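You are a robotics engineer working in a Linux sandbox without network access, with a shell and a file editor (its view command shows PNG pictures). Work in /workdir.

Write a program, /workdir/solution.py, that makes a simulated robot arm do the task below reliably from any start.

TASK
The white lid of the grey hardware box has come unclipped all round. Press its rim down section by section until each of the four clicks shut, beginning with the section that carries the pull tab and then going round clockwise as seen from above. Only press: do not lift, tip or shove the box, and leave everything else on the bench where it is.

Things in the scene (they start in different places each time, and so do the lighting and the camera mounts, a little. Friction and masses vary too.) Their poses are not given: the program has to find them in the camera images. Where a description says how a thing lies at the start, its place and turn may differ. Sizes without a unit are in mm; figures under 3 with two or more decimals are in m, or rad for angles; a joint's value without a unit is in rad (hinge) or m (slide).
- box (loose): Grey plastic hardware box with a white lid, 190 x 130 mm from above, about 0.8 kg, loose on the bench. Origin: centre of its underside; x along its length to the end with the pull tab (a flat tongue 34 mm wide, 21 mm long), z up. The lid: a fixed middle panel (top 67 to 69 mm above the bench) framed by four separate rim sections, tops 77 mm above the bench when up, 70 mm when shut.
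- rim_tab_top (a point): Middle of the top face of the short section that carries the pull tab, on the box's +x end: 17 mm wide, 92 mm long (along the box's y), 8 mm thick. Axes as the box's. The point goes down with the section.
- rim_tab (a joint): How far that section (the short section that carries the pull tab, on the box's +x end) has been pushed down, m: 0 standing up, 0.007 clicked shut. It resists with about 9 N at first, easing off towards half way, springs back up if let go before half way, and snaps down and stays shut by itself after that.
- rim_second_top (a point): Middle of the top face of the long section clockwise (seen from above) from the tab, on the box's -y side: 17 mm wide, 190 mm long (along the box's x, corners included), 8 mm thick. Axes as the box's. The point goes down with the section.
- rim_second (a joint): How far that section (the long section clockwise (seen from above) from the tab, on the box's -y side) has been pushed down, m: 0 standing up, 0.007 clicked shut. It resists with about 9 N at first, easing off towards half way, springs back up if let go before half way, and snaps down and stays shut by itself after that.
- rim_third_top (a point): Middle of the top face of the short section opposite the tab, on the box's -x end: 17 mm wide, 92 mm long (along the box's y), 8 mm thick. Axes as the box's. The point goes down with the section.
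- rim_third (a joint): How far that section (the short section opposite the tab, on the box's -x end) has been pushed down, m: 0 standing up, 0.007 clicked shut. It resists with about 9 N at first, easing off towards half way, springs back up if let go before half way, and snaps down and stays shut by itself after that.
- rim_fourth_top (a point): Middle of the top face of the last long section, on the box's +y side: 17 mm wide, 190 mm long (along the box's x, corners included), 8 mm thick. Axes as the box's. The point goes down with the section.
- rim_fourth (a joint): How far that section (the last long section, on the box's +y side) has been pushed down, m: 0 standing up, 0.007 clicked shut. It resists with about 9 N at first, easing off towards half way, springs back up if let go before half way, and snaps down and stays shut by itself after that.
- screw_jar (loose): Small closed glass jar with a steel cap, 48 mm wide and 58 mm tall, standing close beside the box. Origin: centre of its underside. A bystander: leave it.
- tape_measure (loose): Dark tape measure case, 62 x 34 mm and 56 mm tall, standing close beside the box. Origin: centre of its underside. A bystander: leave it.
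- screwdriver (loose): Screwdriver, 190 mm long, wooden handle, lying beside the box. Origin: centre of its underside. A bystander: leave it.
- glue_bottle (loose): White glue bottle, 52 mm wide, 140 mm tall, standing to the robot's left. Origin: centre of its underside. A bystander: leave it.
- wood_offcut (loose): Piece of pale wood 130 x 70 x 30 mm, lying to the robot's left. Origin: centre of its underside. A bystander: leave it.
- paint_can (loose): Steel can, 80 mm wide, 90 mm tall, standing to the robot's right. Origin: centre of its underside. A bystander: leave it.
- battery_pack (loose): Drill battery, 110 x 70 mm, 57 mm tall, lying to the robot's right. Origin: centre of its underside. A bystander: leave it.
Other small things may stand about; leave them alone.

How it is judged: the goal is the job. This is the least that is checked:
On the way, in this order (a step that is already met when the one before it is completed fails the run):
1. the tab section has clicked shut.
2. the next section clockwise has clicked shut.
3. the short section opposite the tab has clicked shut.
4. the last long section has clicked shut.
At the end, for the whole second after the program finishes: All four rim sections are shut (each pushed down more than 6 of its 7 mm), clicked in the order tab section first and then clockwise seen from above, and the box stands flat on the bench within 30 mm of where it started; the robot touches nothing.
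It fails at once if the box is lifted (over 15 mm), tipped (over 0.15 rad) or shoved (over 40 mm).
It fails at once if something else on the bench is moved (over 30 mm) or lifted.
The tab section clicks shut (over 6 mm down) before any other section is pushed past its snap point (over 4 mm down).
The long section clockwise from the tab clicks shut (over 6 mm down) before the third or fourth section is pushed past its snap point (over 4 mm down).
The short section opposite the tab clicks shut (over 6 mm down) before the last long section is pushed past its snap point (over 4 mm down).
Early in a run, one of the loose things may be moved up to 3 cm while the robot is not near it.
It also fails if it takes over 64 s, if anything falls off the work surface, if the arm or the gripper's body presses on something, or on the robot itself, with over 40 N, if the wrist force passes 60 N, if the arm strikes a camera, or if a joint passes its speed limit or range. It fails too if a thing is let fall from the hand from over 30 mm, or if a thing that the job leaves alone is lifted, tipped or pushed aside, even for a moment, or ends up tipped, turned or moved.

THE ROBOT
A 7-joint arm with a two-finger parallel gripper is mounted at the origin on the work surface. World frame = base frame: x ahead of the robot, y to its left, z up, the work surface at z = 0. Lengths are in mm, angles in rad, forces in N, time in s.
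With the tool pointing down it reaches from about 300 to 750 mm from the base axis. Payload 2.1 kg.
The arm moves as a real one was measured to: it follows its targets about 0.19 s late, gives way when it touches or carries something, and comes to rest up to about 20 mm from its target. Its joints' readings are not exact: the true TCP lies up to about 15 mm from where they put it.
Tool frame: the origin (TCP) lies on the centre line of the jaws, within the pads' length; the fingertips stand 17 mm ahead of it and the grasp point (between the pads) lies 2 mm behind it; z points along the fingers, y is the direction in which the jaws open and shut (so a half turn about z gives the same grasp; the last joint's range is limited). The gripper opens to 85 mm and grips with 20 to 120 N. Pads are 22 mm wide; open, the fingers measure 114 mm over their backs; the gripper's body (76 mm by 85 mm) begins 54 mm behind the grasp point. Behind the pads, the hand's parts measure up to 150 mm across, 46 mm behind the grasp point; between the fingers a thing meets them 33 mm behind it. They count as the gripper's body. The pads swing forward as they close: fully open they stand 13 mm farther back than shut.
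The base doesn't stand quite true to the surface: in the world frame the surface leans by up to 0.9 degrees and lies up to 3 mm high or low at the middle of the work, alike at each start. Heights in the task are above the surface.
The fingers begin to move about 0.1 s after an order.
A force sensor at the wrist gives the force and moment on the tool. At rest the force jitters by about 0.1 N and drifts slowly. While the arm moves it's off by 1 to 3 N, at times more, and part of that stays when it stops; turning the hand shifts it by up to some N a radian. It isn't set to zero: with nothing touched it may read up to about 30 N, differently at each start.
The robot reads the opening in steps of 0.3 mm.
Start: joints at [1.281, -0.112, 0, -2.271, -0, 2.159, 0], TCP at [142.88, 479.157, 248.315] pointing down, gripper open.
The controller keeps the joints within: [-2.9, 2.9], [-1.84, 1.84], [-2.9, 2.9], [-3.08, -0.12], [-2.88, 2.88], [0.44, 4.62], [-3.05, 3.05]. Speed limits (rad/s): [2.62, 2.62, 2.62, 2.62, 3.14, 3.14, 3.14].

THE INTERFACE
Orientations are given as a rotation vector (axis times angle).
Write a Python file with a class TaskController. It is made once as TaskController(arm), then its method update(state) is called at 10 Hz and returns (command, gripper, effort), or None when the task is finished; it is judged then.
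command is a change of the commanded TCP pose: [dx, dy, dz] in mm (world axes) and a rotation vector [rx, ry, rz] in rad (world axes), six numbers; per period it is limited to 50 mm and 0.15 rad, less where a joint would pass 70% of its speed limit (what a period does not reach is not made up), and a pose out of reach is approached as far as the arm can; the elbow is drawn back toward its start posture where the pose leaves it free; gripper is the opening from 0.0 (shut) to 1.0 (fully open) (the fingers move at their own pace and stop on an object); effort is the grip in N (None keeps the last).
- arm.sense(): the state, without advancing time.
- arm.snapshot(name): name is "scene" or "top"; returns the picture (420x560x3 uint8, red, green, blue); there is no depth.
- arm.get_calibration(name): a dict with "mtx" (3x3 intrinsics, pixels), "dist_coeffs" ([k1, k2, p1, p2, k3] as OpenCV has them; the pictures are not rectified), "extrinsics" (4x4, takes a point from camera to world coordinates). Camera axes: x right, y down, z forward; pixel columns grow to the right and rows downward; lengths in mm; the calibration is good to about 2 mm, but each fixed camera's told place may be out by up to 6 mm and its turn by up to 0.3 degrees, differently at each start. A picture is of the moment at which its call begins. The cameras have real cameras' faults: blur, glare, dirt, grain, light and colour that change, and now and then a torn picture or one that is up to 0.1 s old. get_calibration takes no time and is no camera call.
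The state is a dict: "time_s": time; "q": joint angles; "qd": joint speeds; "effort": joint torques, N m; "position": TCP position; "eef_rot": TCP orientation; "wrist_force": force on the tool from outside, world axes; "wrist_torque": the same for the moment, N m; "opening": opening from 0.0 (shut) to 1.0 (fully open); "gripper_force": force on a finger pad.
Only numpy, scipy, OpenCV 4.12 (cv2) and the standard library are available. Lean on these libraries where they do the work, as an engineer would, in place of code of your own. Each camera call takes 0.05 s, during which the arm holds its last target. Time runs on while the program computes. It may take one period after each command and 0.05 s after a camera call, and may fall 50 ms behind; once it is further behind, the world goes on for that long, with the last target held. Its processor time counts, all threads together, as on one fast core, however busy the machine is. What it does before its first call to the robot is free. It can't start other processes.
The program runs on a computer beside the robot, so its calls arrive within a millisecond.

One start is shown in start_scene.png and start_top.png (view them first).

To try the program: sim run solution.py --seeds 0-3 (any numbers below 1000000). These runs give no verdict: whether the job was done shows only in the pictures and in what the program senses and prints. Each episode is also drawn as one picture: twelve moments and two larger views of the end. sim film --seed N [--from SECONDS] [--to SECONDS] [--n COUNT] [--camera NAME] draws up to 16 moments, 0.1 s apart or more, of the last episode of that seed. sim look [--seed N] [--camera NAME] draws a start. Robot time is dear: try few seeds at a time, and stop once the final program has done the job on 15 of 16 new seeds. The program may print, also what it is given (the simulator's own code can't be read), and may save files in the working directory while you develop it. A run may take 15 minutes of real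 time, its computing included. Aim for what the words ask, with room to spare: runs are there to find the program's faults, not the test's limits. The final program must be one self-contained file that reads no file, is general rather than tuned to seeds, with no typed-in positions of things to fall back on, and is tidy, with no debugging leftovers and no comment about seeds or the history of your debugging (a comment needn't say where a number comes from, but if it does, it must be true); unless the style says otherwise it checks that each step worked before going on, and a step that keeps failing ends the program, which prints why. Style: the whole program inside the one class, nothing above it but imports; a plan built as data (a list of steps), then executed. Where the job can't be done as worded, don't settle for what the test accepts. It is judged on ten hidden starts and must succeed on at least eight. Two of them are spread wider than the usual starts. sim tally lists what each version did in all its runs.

View /workdir/start_scene.png

View /workdir/start_top.png

```bash
cd /workdir; ls -la; sim --help; sim run --help; sim look --help; sim film --help; nproc; python3 -V
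```

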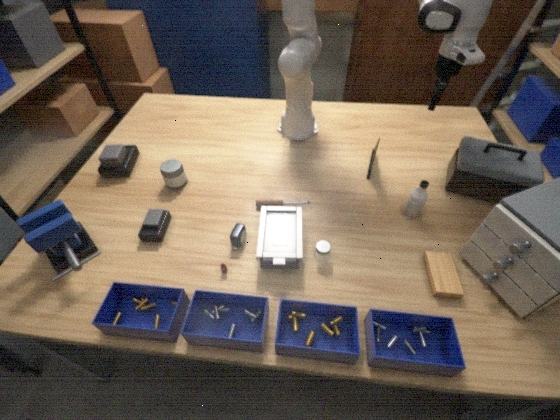

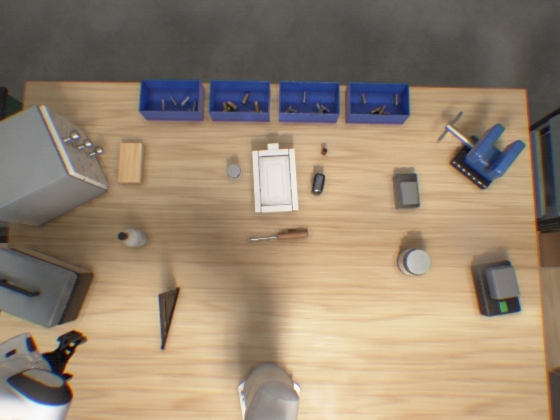

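```text
total 752
drwxr-xr-x  3 agent agent   4096 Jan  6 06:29 .
drwxr-xr-x 23 root  root    4096 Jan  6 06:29 ..
drwxr-xr-x  2 agent agent   4096 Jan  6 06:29 pics
-rw-r--r--  1 agent agent 475522 Jan  1  1970 start_scene.png
-rw-r--r--  1 agent agent 277802 Jan  1  1970 start_top.png
usage: sim [-h] {run,look,film,tally} ...

positional arguments:
  {run,look,film,tally}

options:
  -h, --help            show this help message and exit
usage: sim run [-h] [--seeds SEEDS] [--film] program

positional arguments:
  program

options:
  -h, --help     show this help message and exit
  --seeds SEEDS
  --film
usage: sim look [-h] [--seed SEED] [--camera CAMERA]

options:
  -h, --help       show this help message and exit
  --seed SEED
  --camera CAMERA
usage: sim film [-h] [--seed SEED] [--from START] [--to STOP] [--n N]
                [--camera CAMERA]

options:
  -h, --help       show this help message and exit
  --seed SEED
  --from START
  --to STOP
  --n N
  --camera CAMERA
4
Python 3.13.15
```

```bash
cd /workdir; for s in 1 2 3; do sim look --seed $s --camera top; done; sim look --seed 1; ls -la pics; sim tally; python3 -c "import cv2,scipy,numpy;print(cv2.__version__)"; python3 -c "import matplotlib"
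```

```bash
cd /workdir; python3 -c "
import cv2,numpy as np
a=cv2.imread('start_top.png')[125:255,210:340];b=cv2.imread('start_scene.png')[170:300,215:345]
cv2.imwrite('z.png',cv2.resize(np.hstack([a,b]),None,fx=6,fy=6,interpolation=cv2.INTER_CUBIC))"
```

View /workdir/z.png

```text
picture: /workdir/pics/look_1.png
picture: /workdir/pics/look_2.png
picture: /workdir/pics/look_3.png
picture: /workdir/pics/look_4.png
total 1156
drwxr-xr-x 2 agent agent   4096 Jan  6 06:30 .
drwxr-xr-x 3 agent agent   4096 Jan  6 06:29 ..
-rw-r--r-- 1 agent agent 257782 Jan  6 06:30 look_1.png
-rw-r--r-- 1 agent agent 345022 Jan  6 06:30 look_2.png
-rw-r--r-- 1 agent agent 285200 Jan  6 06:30 look_3.png
-rw-r--r-- 1 agent agent 281975 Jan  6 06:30 look_4.png
no runs yet
4.12.0
Traceback (most recent call last):
  File "<string>", line 1, in <module>
    import matplotlib
ModuleNotFoundError: No module named 'matplotlib'
```

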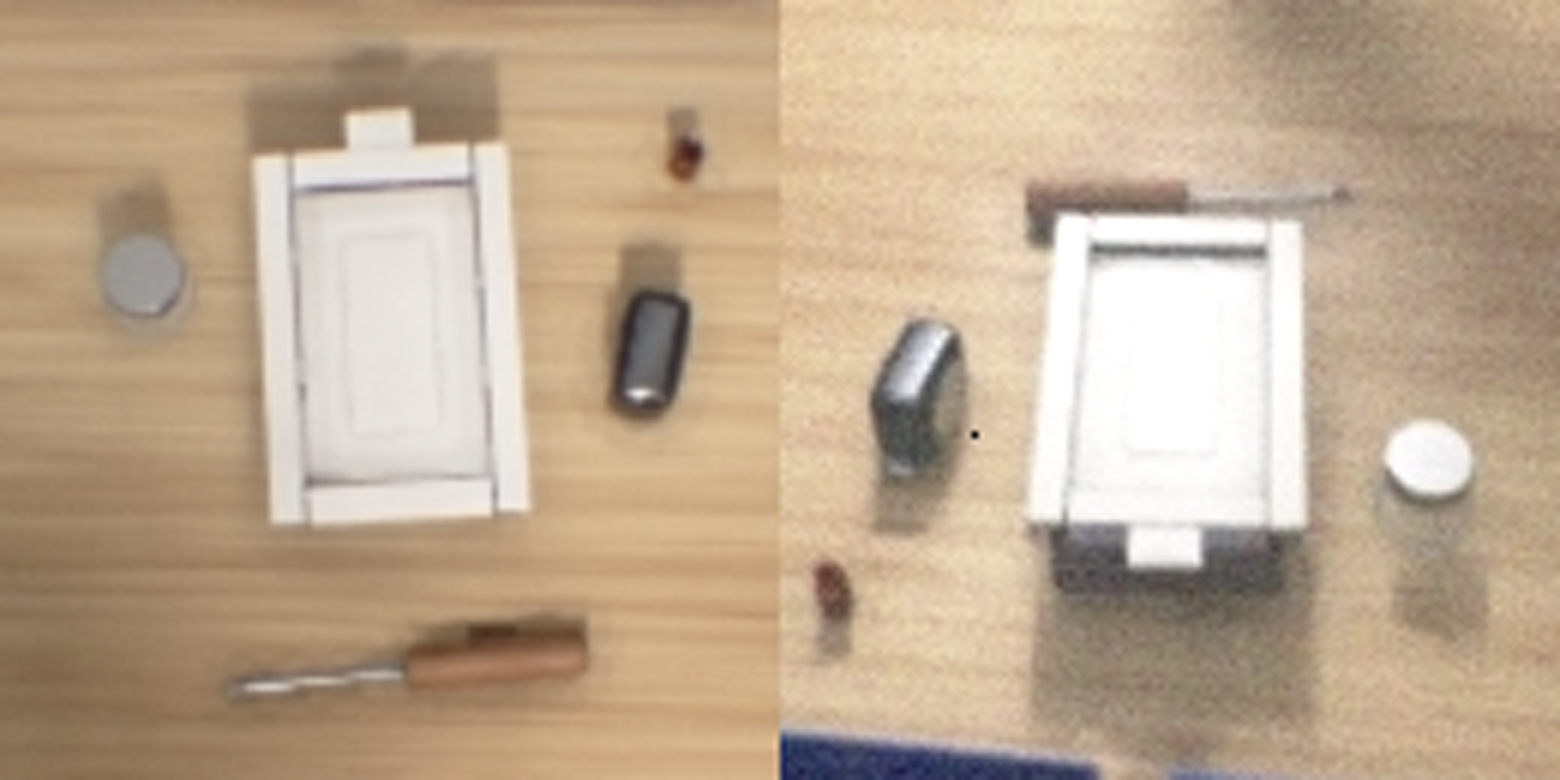

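```bash
cd /workdir; for s in 4 5 6 7 8 9; do sim look --seed $s --camera top >/dev/null; done; python3 -c "
import cv2,numpy as np
I=[cv2.imread(f'pics/look_{i}.png') for i in (1,2,3,5,6,7,8,9,10)]
print([i.shape for i in I])
cv2.imwrite('z.png',np.vstack([np.hstack(I[k:k+3]) for k in (0,3,6)]))"
```

View /workdir/z.png

View /workdir/pics/look_4.png

```text
[(420, 560, 3), (420, 560, 3), (420, 560, 3), (420, 560, 3), (420, 560, 3), (420, 560, 3), (420, 560, 3), (420, 560, 3), (420, 560, 3)]
```

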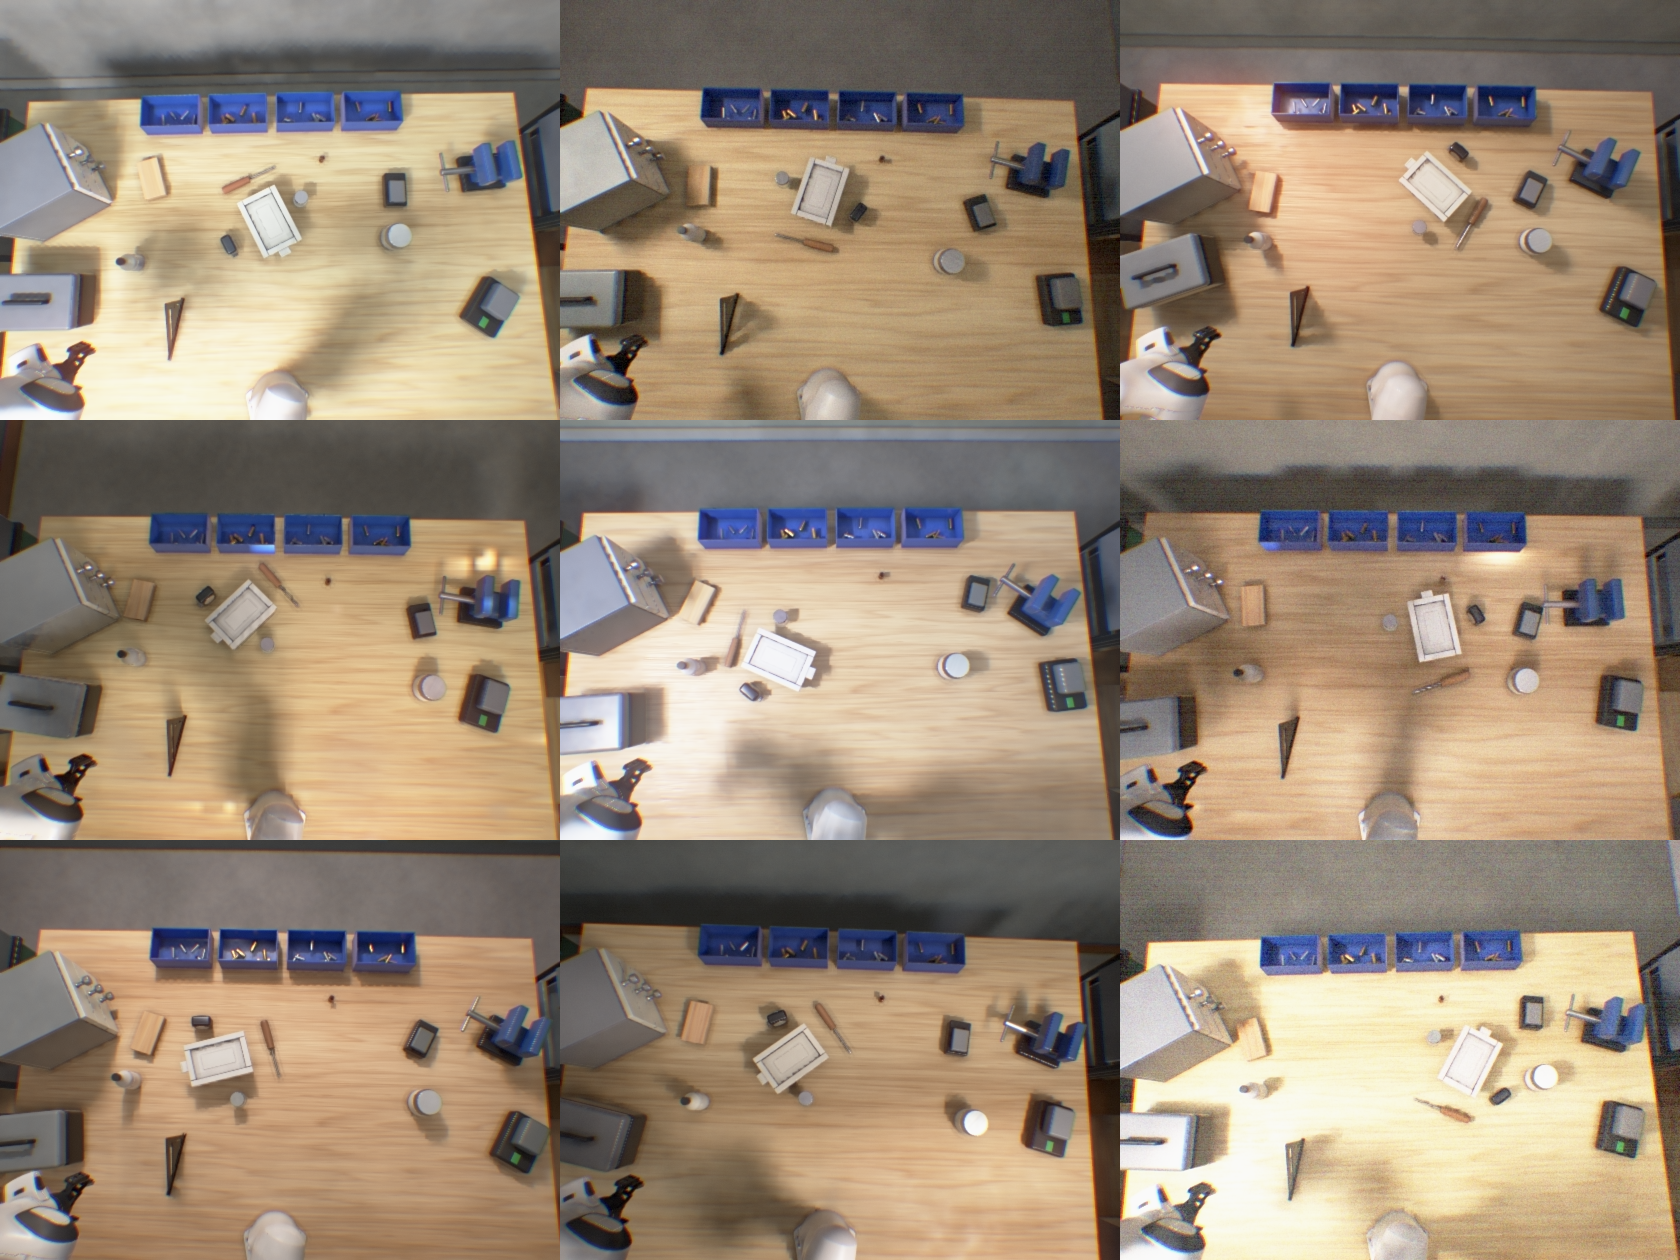

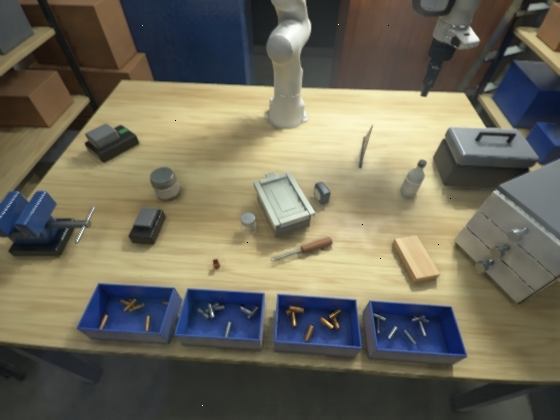

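```bash
cd /workdir; mkdir -p d; cat > grab.py <<'E'
import numpy as np, pickle, os
class TaskController:
    def __init__(s, arm): s.arm=arm
    def update(s, st):
        a=s.arm
        d={n:dict(cal=a.get_calibration(n),im=[a.snapshot(n) for _ in range(3)]) for n in('top','scene')}
        d['st']=st
        k=len(os.listdir('/workdir/d'))
        name='/workdir/d/g%06d.pk'%(int(abs(d['top']['cal']['extrinsics'][0,3])*1000)%1000000)
        pickle.dump(d,open(name,'wb')); print(name)
        if k==0:
            np.set_printoptions(suppress=True,precision=3); print(d['top']['cal'],d['scene']['cal'],st)
        return None
E
time sim run grab.py --seeds 0-9; ls d
```

```text
seed 0: ran (1.6 s)
  peaks (forces smoothed over 0.04 s; joint_speed as a share of its limit): {'wrist_N': 0.04, 'joint_speed': 0.0}
  printed:
    /workdir/d/g381479.pk
seed 1: ran (1.6 s)
  peaks (forces smoothed over 0.04 s; joint_speed as a share of its limit): {'wrist_N': 0.04, 'joint_speed': 0.0}
  printed:
    /workdir/d/g364097.pk
seed 2: ran (1.6 s)
  peaks (forces smoothed over 0.04 s; joint_speed as a share of its limit): {'wrist_N': 0.04, 'joint_speed': 0.0}
  printed:
    /workdir/d/g375558.pk
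seed 3: ran (1.6 s)
  peaks (forces smoothed over 0.04 s; joint_speed as a share of its limit): {'wrist_N': 0.04, 'joint_speed': 0.0}
  printed:
    /workdir/d/g388592.pk
    {'mtx': array([[379.715,   0.   , 279.868],
           [  0.   , 379.277, 208.494],
           [  0.   ,   0.   ,   1.   ]]), 'dist_coeffs': array([-0.054,  0.059, -0.001,  0.001, -0.019]), 'extrinsics': array([[   0.023,   -0.991,    0.132,  388.593],
           [  -1.   ,   -0.021,    0.018,  -23.41 ],
           [  -0.015,   -0.133,   -0.991, 1226.852],
           [   0.   ,    0.   ,    0.   ,    1.   ]])} {'mtx': array([[298.06 ,   0.   , 276.901],
           [  0.   , 297.255, 203.384],
           [  0.   ,   0.   ,   1.   ]]), 'dist_coeffs': array([ 0.057, -0.05 ,  0.   ,  0.   ,  0.   ]), 'extrinsics': array([[  -0.109,    0.765,   -0.635, 1161.927],
           [   0.994,    0.086,   -0.068,   37.522],
           [   0.003,   -0.638,   -0.77 ,  785.078],
           [   0.   ,    0.   ,    0.   ,    1.   ]])} {'time_s': 0.0, 'q': array([ 1.281, -0.109, -0.   , -2.276,  0.   ,  2.159,  0.   ]), 'qd': array([ 0.   ,  0.   , -0.   , -0.001, -0.   , -0.   , -0.   ]), 'effort': array([ -0.205, -27.829,  -0.316,  23.629,   0.655,   2.668,   0.061]), 'position': array([142.204, 476.903, 244.761]), 'eef_rot': array([ 2.515,  1.875, -0.01 ]), 'wrist_force': array([ 8.301, -0.122,  0.603]), 'wrist_torque': array([ 0.001, -0.112, -0.061]), 'gripper_force': 0.0, 'opening': 0.9991803278688525}
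seed 4: ran (1.6 s)
  peaks (forces smoothed over 0.04 s; joint_speed as a share of its limit): {'wrist_N': 0.04, 'joint_speed': 0.0}
  printed:
    /workdir/d/g365173.pk
seed 5: ran (1.6 s)
  peaks (forces smoothed over 0.04 s; joint_speed as a share of its limit): {'wrist_N': 0.04, 'joint_speed': 0.0}
  printed:
    /workdir/d/g373998.pk
seed 6: ran (1.6 s)
  peaks (forces smoothed over 0.04 s; joint_speed as a share of its limit): {'wrist_N': 0.04, 'joint_speed': 0.0}
  printed:
    /workdir/d/g401178.pk
seed 7: ran (1.6 s)
  peaks (forces smoothed over 0.04 s; joint_speed as a share of its limit): {'wrist_N': 0.04, 'joint_speed': 0.0}
  printed:
    /workdir/d/g360799.pk
seed 8: ran (1.6 s)
  peaks (forces smoothed over 0.04 s; joint_speed as a share of its limit): {'wrist_N': 0.04, 'joint_speed': 0.0}
  printed:
    /workdir/d/g396025.pk
seed 9: ran (1.6 s)
  peaks (forces smoothed over 0.04 s; joint_speed as a share of its limit): {'wrist_N': 0.04, 'joint_speed': 0.0}
  printed:
    /workdir/d/g374490.pk
10 run
g360799.pk
g364097.pk
g365173.pk
g373998.pk
g374490.pk
g375558.pk
g381479.pk
g388592.pk
g396025.pk
g401178.pk

real	0m15.280s
user	0m0.028s
sys	0m0.009s
```

```bash
cd /workdir; cat > vis.py <<'E'
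import numpy as np, cv2, pickle, glob, time
from scipy.optimize import minimize
from scipy.ndimage import map_coordinates
class V:
    UP=77.
    def project(s,cam,p):
        c=s.cal[cam]; T=np.linalg.inv(c['extrinsics'])
        uv,_=cv2.projectPoints(np.asarray(p,float).reshape(-1,3),cv2.Rodrigues(T[:3,:3])[0],T[:3,3],c['mtx'],np.asarray(c['dist_coeffs'],float))
        return uv.reshape(-1,2)
    def plan_view(s,cam,img,xs,ys,z):
        X,Y=np.meshgrid(xs,ys)
        uv=s.project(cam,np.stack([X,Y,np.full_like(X,z)],-1)).reshape(*X.shape,2).astype(np.float32)
        return cv2.remap(img,uv[...,0],uv[...,1],cv2.INTER_CUBIC,borderMode=cv2.BORDER_REPLICATE)
if __name__=='__main__':
    out=[]
    for f in sorted(glob.glob('d/*.pk')):
        d=pickle.load(open(f,'rb')); v=V(); v.cal={n:d[n]['cal'] for n in('top','scene')}
        t=v.plan_view('top',d['top']['im'][0],np.arange(250,800,3.),np.arange(-400,400,3.),77).astype(float)
        w=np.log((t[...,2]+10)/(t[...,0]+10)); w=cv2.GaussianBlur(w,(0,0),1)
        ys,xs=np.mgrid[:w.shape[0],:w.shape[1]]
        m=cv2.blur(((w>np.median(w)/2)&(t[...,1]>.8*np.median(t[...,1]))).astype(float),(41,41)); j,i=np.unravel_index(m.argmax(),m.shape)
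        x,y=250+3*i,-400+3*j; print(f,x,y)
        out.append(np.vstack([v.plan_view(n,np.median(d[n]['im'],0).astype(np.uint8),x+np.arange(-170,170,1.),y+np.arange(-170,170,1.),77) for n in('top','scene')]))
    cv2.imwrite('z.png',np.vstack([np.hstack(out[:5]),np.hstack(out[5:])])[...,::-1])
E
python3 vis.py
```

View /workdir/z.png

```text
d/g360799.pk 526 161
d/g364097.pk 532 26
d/g365173.pk 613 101
d/g373998.pk 349 368
d/g374490.pk 322 389
d/g375558.pk 613 32
d/g381479.pk 523 -100
d/g388592.pk 607 -115
d/g396025.pk 532 107
d/g401178.pk 553 -136
```

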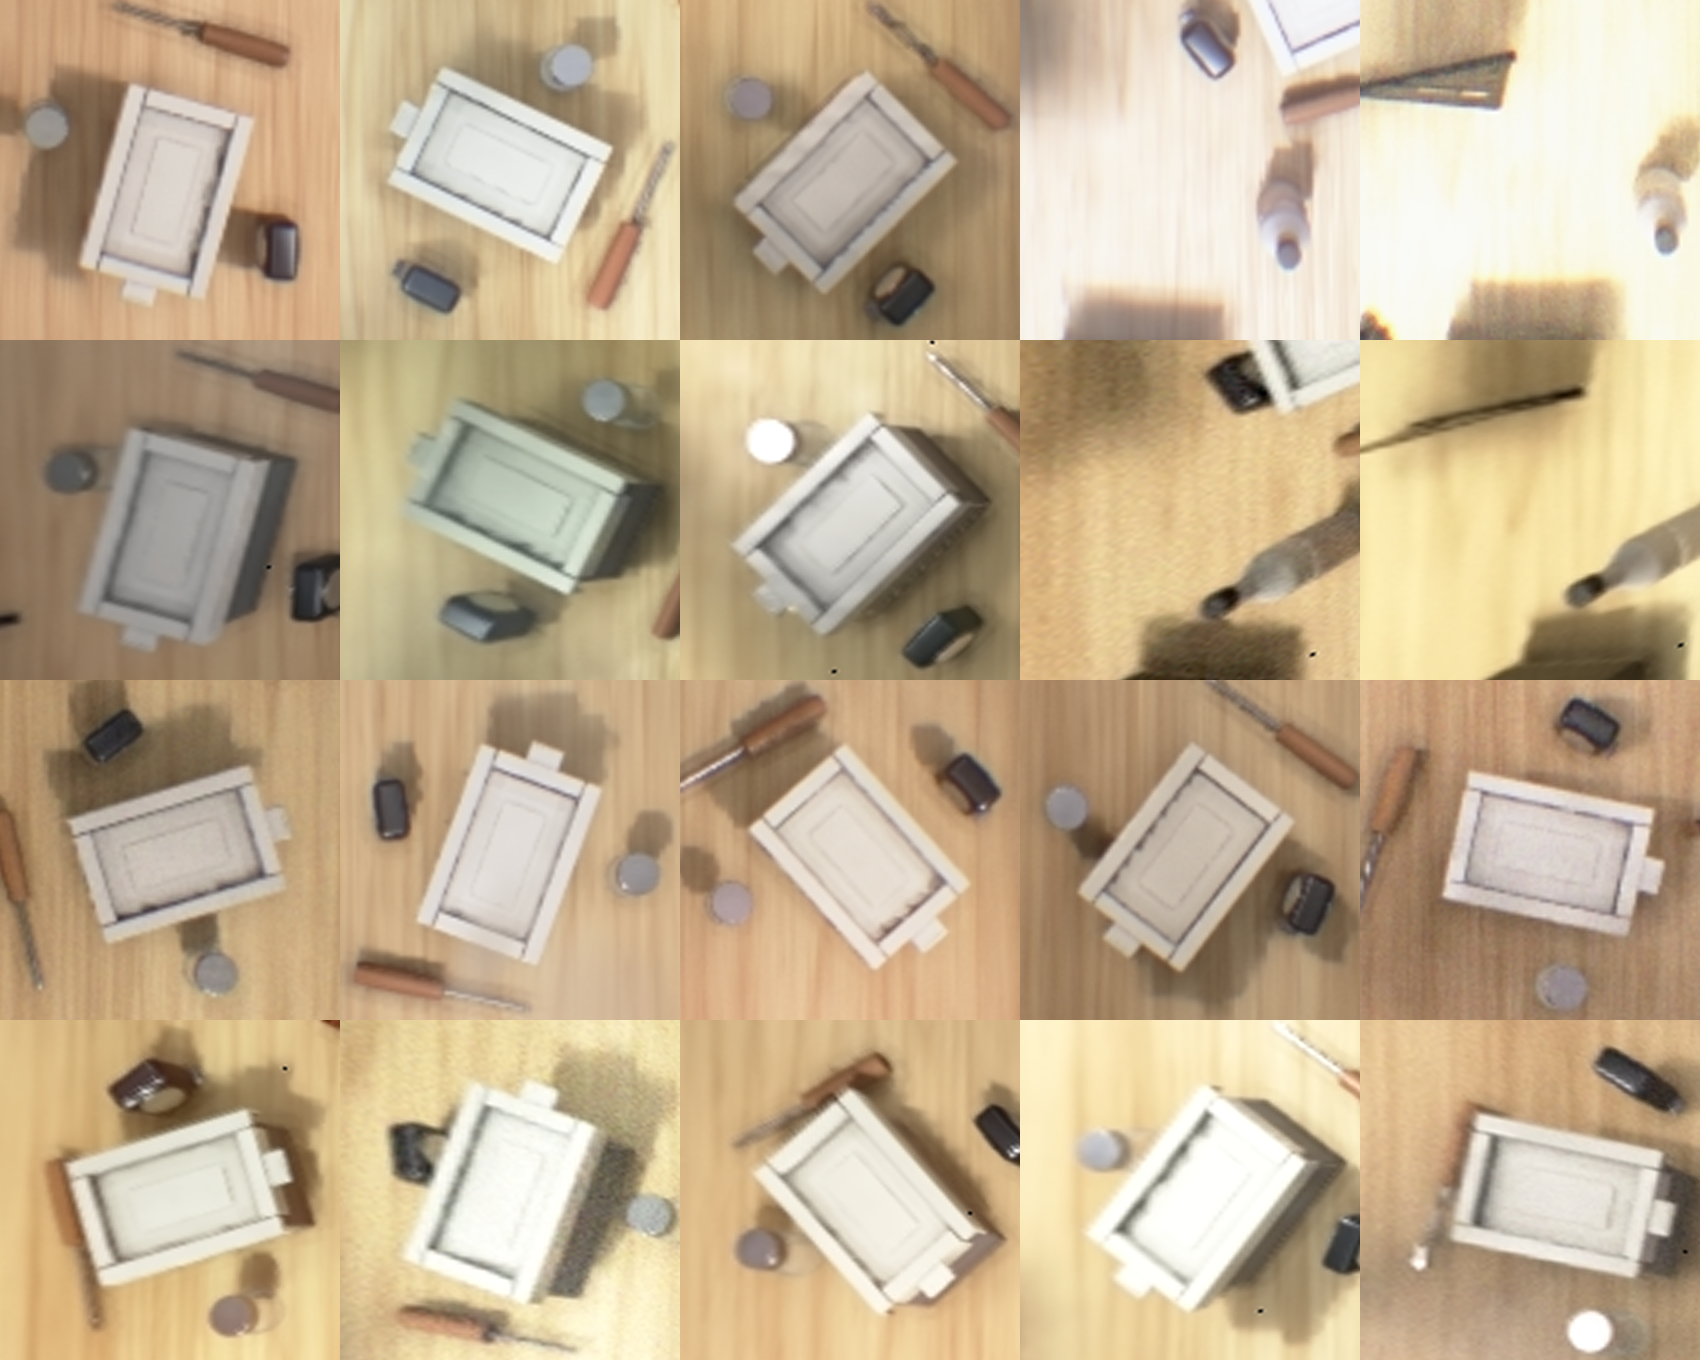

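```bash
cd /workdir; cat > vis2.py <<'E'
import numpy as np, cv2, pickle, glob, time
from scipy.optimize import minimize
from scipy.ndimage import map_coordinates
from vis import V
class W(V):
    HALF=np.array([95.,65.]); RIM=17.; TAB=(21.,17.); THICK=8.
    @staticmethod
    def place(pose,pts):
        c,s=np.cos(pose[2]),np.sin(pose[2]); out=np.array(pts,float)
        out[...,:2]=out[...,:2]@np.array([[c,s],[-s,c]])+pose[:2]
        return out
    def search(self,img):
        step=3.; n=360; centre=np.array([540.,0.])
        ax=(np.arange(n)-n//2)*step
        view=self.plan_view('top',img,centre[0]+ax,centre[1]+ax,self.UP)
        view=np.log(cv2.GaussianBlur(view,(0,0),.7)+20)
        best=(-1,None)
        for deg in range(0,180,3):
            M=cv2.getRotationMatrix2D((n//2,n//2),deg,1)
            v=cv2.warpAffine(view,M,(n,n))
            score=1
            for axis in (0,1):
                half,length=self.HALF[axis],2*self.HALF[1-axis]-2*self.RIM
                k=int(length/step)|1
                line=cv2.blur(v,(1,k) if axis==0 else (k,1)); d=1-axis
                edge=np.linalg.norm(np.roll(line,1,d)-np.roll(line,-1,d),axis=2)
                g=line.mean(2); seam=np.maximum(np.minimum(np.roll(g,2,d),np.roll(g,-2,d))-g,0)
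                seam=np.maximum(seam,np.maximum(np.roll(seam,1,d),np.roll(seam,-1,d)))
                for sg in (-1,1):
                    score=score*np.roll(np.minimum(edge,.25),sg*round(half/step),d)*np.roll(np.minimum(seam,.08)+.005,sg*round((half-self.RIM-1)/step),d)
            j,i=np.unravel_index(score.argmax(),score.shape)
            if score[j,i]>best[0]:
                p=cv2.invertAffineTransform(M)@[i,j,1]
                best=(score[j,i],np.array([*(centre+(p-n//2)*step),np.radians(deg)]))
        return best[1],best[0]**.125
    def lid_lines(self,cam,pose):
        """rows: start xy, end xy, z"""
        a,b=self.HALF; tl,tw=self.TAB
        outline=[(-a,-b),(a,-b),(a,-tw),(a+tl,-tw),(a+tl,tw),(a,tw),(a,b),(-a,b),(-a,-b)]
        eye=self.cal[cam]['extrinsics'][:3,3]
        P=[];N=[];L=[];k=0
        for p,q in zip(outline,outline[1:]):
            p,q=np.array(p),np.array(q); l=np.linalg.norm(q-p); u=(q-p)/l; nrm=np.array([u[1],-u[0]])
            pts=p+np.outer(np.arange(3,l-2,3),u)
            mid,tip=self.place(pose,[(p+q)/2,(p+q)/2+nrm])
            is_tab=max(p[0],q[0])>a
            zs=[self.UP]
            if (tip-mid)@(eye[:2]-mid)>0 and not is_tab: zs=[self.UP-self.THICK]
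            for z in zs:
                P.append(np.c_[pts,np.full(len(pts),z)]); N.append(np.tile([*nrm,0],(len(pts),1))); L.append(k+np.arange(len(pts))//10); k=L[-1][-1]+1
        return np.vstack(P),np.vstack(N),np.concatenate(L)
    def edge_strength(self,cam,logimg,pose,model):
        P,N,L=model
        uv=self.project(cam,self.place(pose,np.vstack([P+1.5*N,P-1.5*N])))
        c=np.stack([map_coordinates(logimg[...,i],uv.T[::-1],order=1,mode='nearest') for i in range(3)],1)
        d=c[:len(P)]-c[len(P):]
        return np.linalg.norm(np.stack([np.bincount(L,d[:,i]) for i in range(3)],1),axis=1)/np.bincount(L)
    def fit(self,cam,img,pose,reach):
        logimg=np.log(cv2.GaussianBlur(img,(0,0),.6)+20)
        model=self.lid_lines(cam,pose); w=np.bincount(model[2])
        sc=np.array([1,1,.01])
        cost=lambda d:-np.average(np.sqrt(self.edge_strength(cam,logimg,pose+d*sc,model)),weights=w)
        g=np.arange(-reach,reach+.1,3.)
        d0=min((np.array([x,y,0.]) for x in g for y in g),key=cost)
        r=minimize(cost,d0,method='Nelder-Mead',options=dict(initial_simplex=d0+np.vstack([np.zeros(3),2*np.eye(3)]),xatol=.1,fatol=1e-3))
        return pose+r.x*sc,-r.fun
    def tabscore(self,cam,img,pose):
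        logimg=np.log(cv2.GaussianBlur(img,(0,0),.6)+20)
        m=self.lid_lines(cam,pose); e=self.edge_strength(cam,logimg,pose,m)
        return e[np.unique(m[2][m[0][:,0]>self.HALF[0]+1])].mean()
if __name__=='__main__':
    out=[];np.set_printoptions(precision=2,suppress=True)
    for f in sorted(glob.glob('d/*.pk')):
        d=pickle.load(open(f,'rb')); v=W(); v.cal={n:d[n]['cal'] for n in('top','scene')}
        im={n:np.median(d[n]['im'],0).astype(np.float32) for n in v.cal}
        t=time.time();p,s=v.search(im['top']);t1=time.time()-t
        c=[v.fit('top',im['top'],p+[0,0,a],3) for a in (0,np.pi)]
        ts=[v.tabscore('top',im['top'],x[0]) for x in c]
        pt,st=c[int(np.argmax(ts))]
        t=time.time();ps,ss=v.fit('scene',im['scene'],pt,21);t2=time.time()-t
        print(f,'%.3f'%s,np.array(ts),pt,'%.2f %.2f'%(st,ss),(ps-pt)*[1,1,57],'%.2f %.2f'%(t1,t2))
        col=[]
        for n,p in(('top',pt),('scene',ps)):
            ax=np.arange(-136,136,.8)
            w=np.clip(v.plan_view(n,im[n],p[0]+ax,p[1]+ax,77),0,255).astype(np.uint8)
            P=v.place(p,v.lid_lines(n,p)[0]); eye=v.cal[n]['extrinsics'][:3,3]
            P=eye+(P-eye)*((77-eye[2])/(P[:,2]-eye[2]))[:,None]
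            for q in P[::2]: cv2.circle(w,tuple(np.round((q[:2]-p[:2]+136)/.8).astype(int)),1,(255,0,0),-1)
            col.append(w)
        out.append(np.vstack(col))
    cv2.imwrite('z.png',np.vstack([np.hstack(out[:5]),np.hstack(out[5:])])[...,::-1])
E
python3 vis2.py
```

View /workdir/z.png

```text
d/g360799.pk 0.135 [0.11 0.02] [522.41 183.1    1.84] 0.50 0.38 [5.7  6.55 0.52] 0.81 0.05
d/g364097.pk 0.142 [0.02 0.19] [521.88  20.61   3.59] 0.52 0.43 [ 6.97 -9.5  -0.67] 0.80 0.05
d/g365173.pk 0.126 [0.26 0.02] [607.8  112.8    2.36] 0.53 0.47 [-2.36  2.82  0.58] 0.81 0.05
d/g373998.pk 0.118 [0.05 0.39] [462.45 161.59   4.3 ] 0.46 0.45 [-3.65 -0.97  1.36] 0.79 0.05
d/g374490.pk 0.118 [0.01 0.24] [ 526.49 -234.74    5.76] 0.40 0.45 [-2.66  7.65 -0.22] 0.78 0.05
d/g375558.pk 0.138 [0.02 0.1 ] [620.83  35.61   5.99] 0.50 0.57 [-4.91  4.4   0.05] 0.78 0.05
d/g381479.pk 0.145 [0.01 0.36] [521.74 -95.77   5.06] 0.48 0.40 [-12.92  -3.42   1.16] 0.82 0.06
d/g388592.pk 0.134 [0.15 0.01] [ 616.56 -109.75    0.84] 0.47 0.53 [ 4.38  6.31 -0.33] 0.78 0.06
d/g396025.pk 0.146 [0.3 0. ] [527.98 113.8    2.23] 0.57 0.40 [ 6.22  0.69 -0.23] 0.80 0.05
d/g401178.pk 0.145 [0.39 0.02] [ 570.98 -133.11    0.21] 0.61 0.56 [ 6.21  2.08 -0.21] 0.84 0.06
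```

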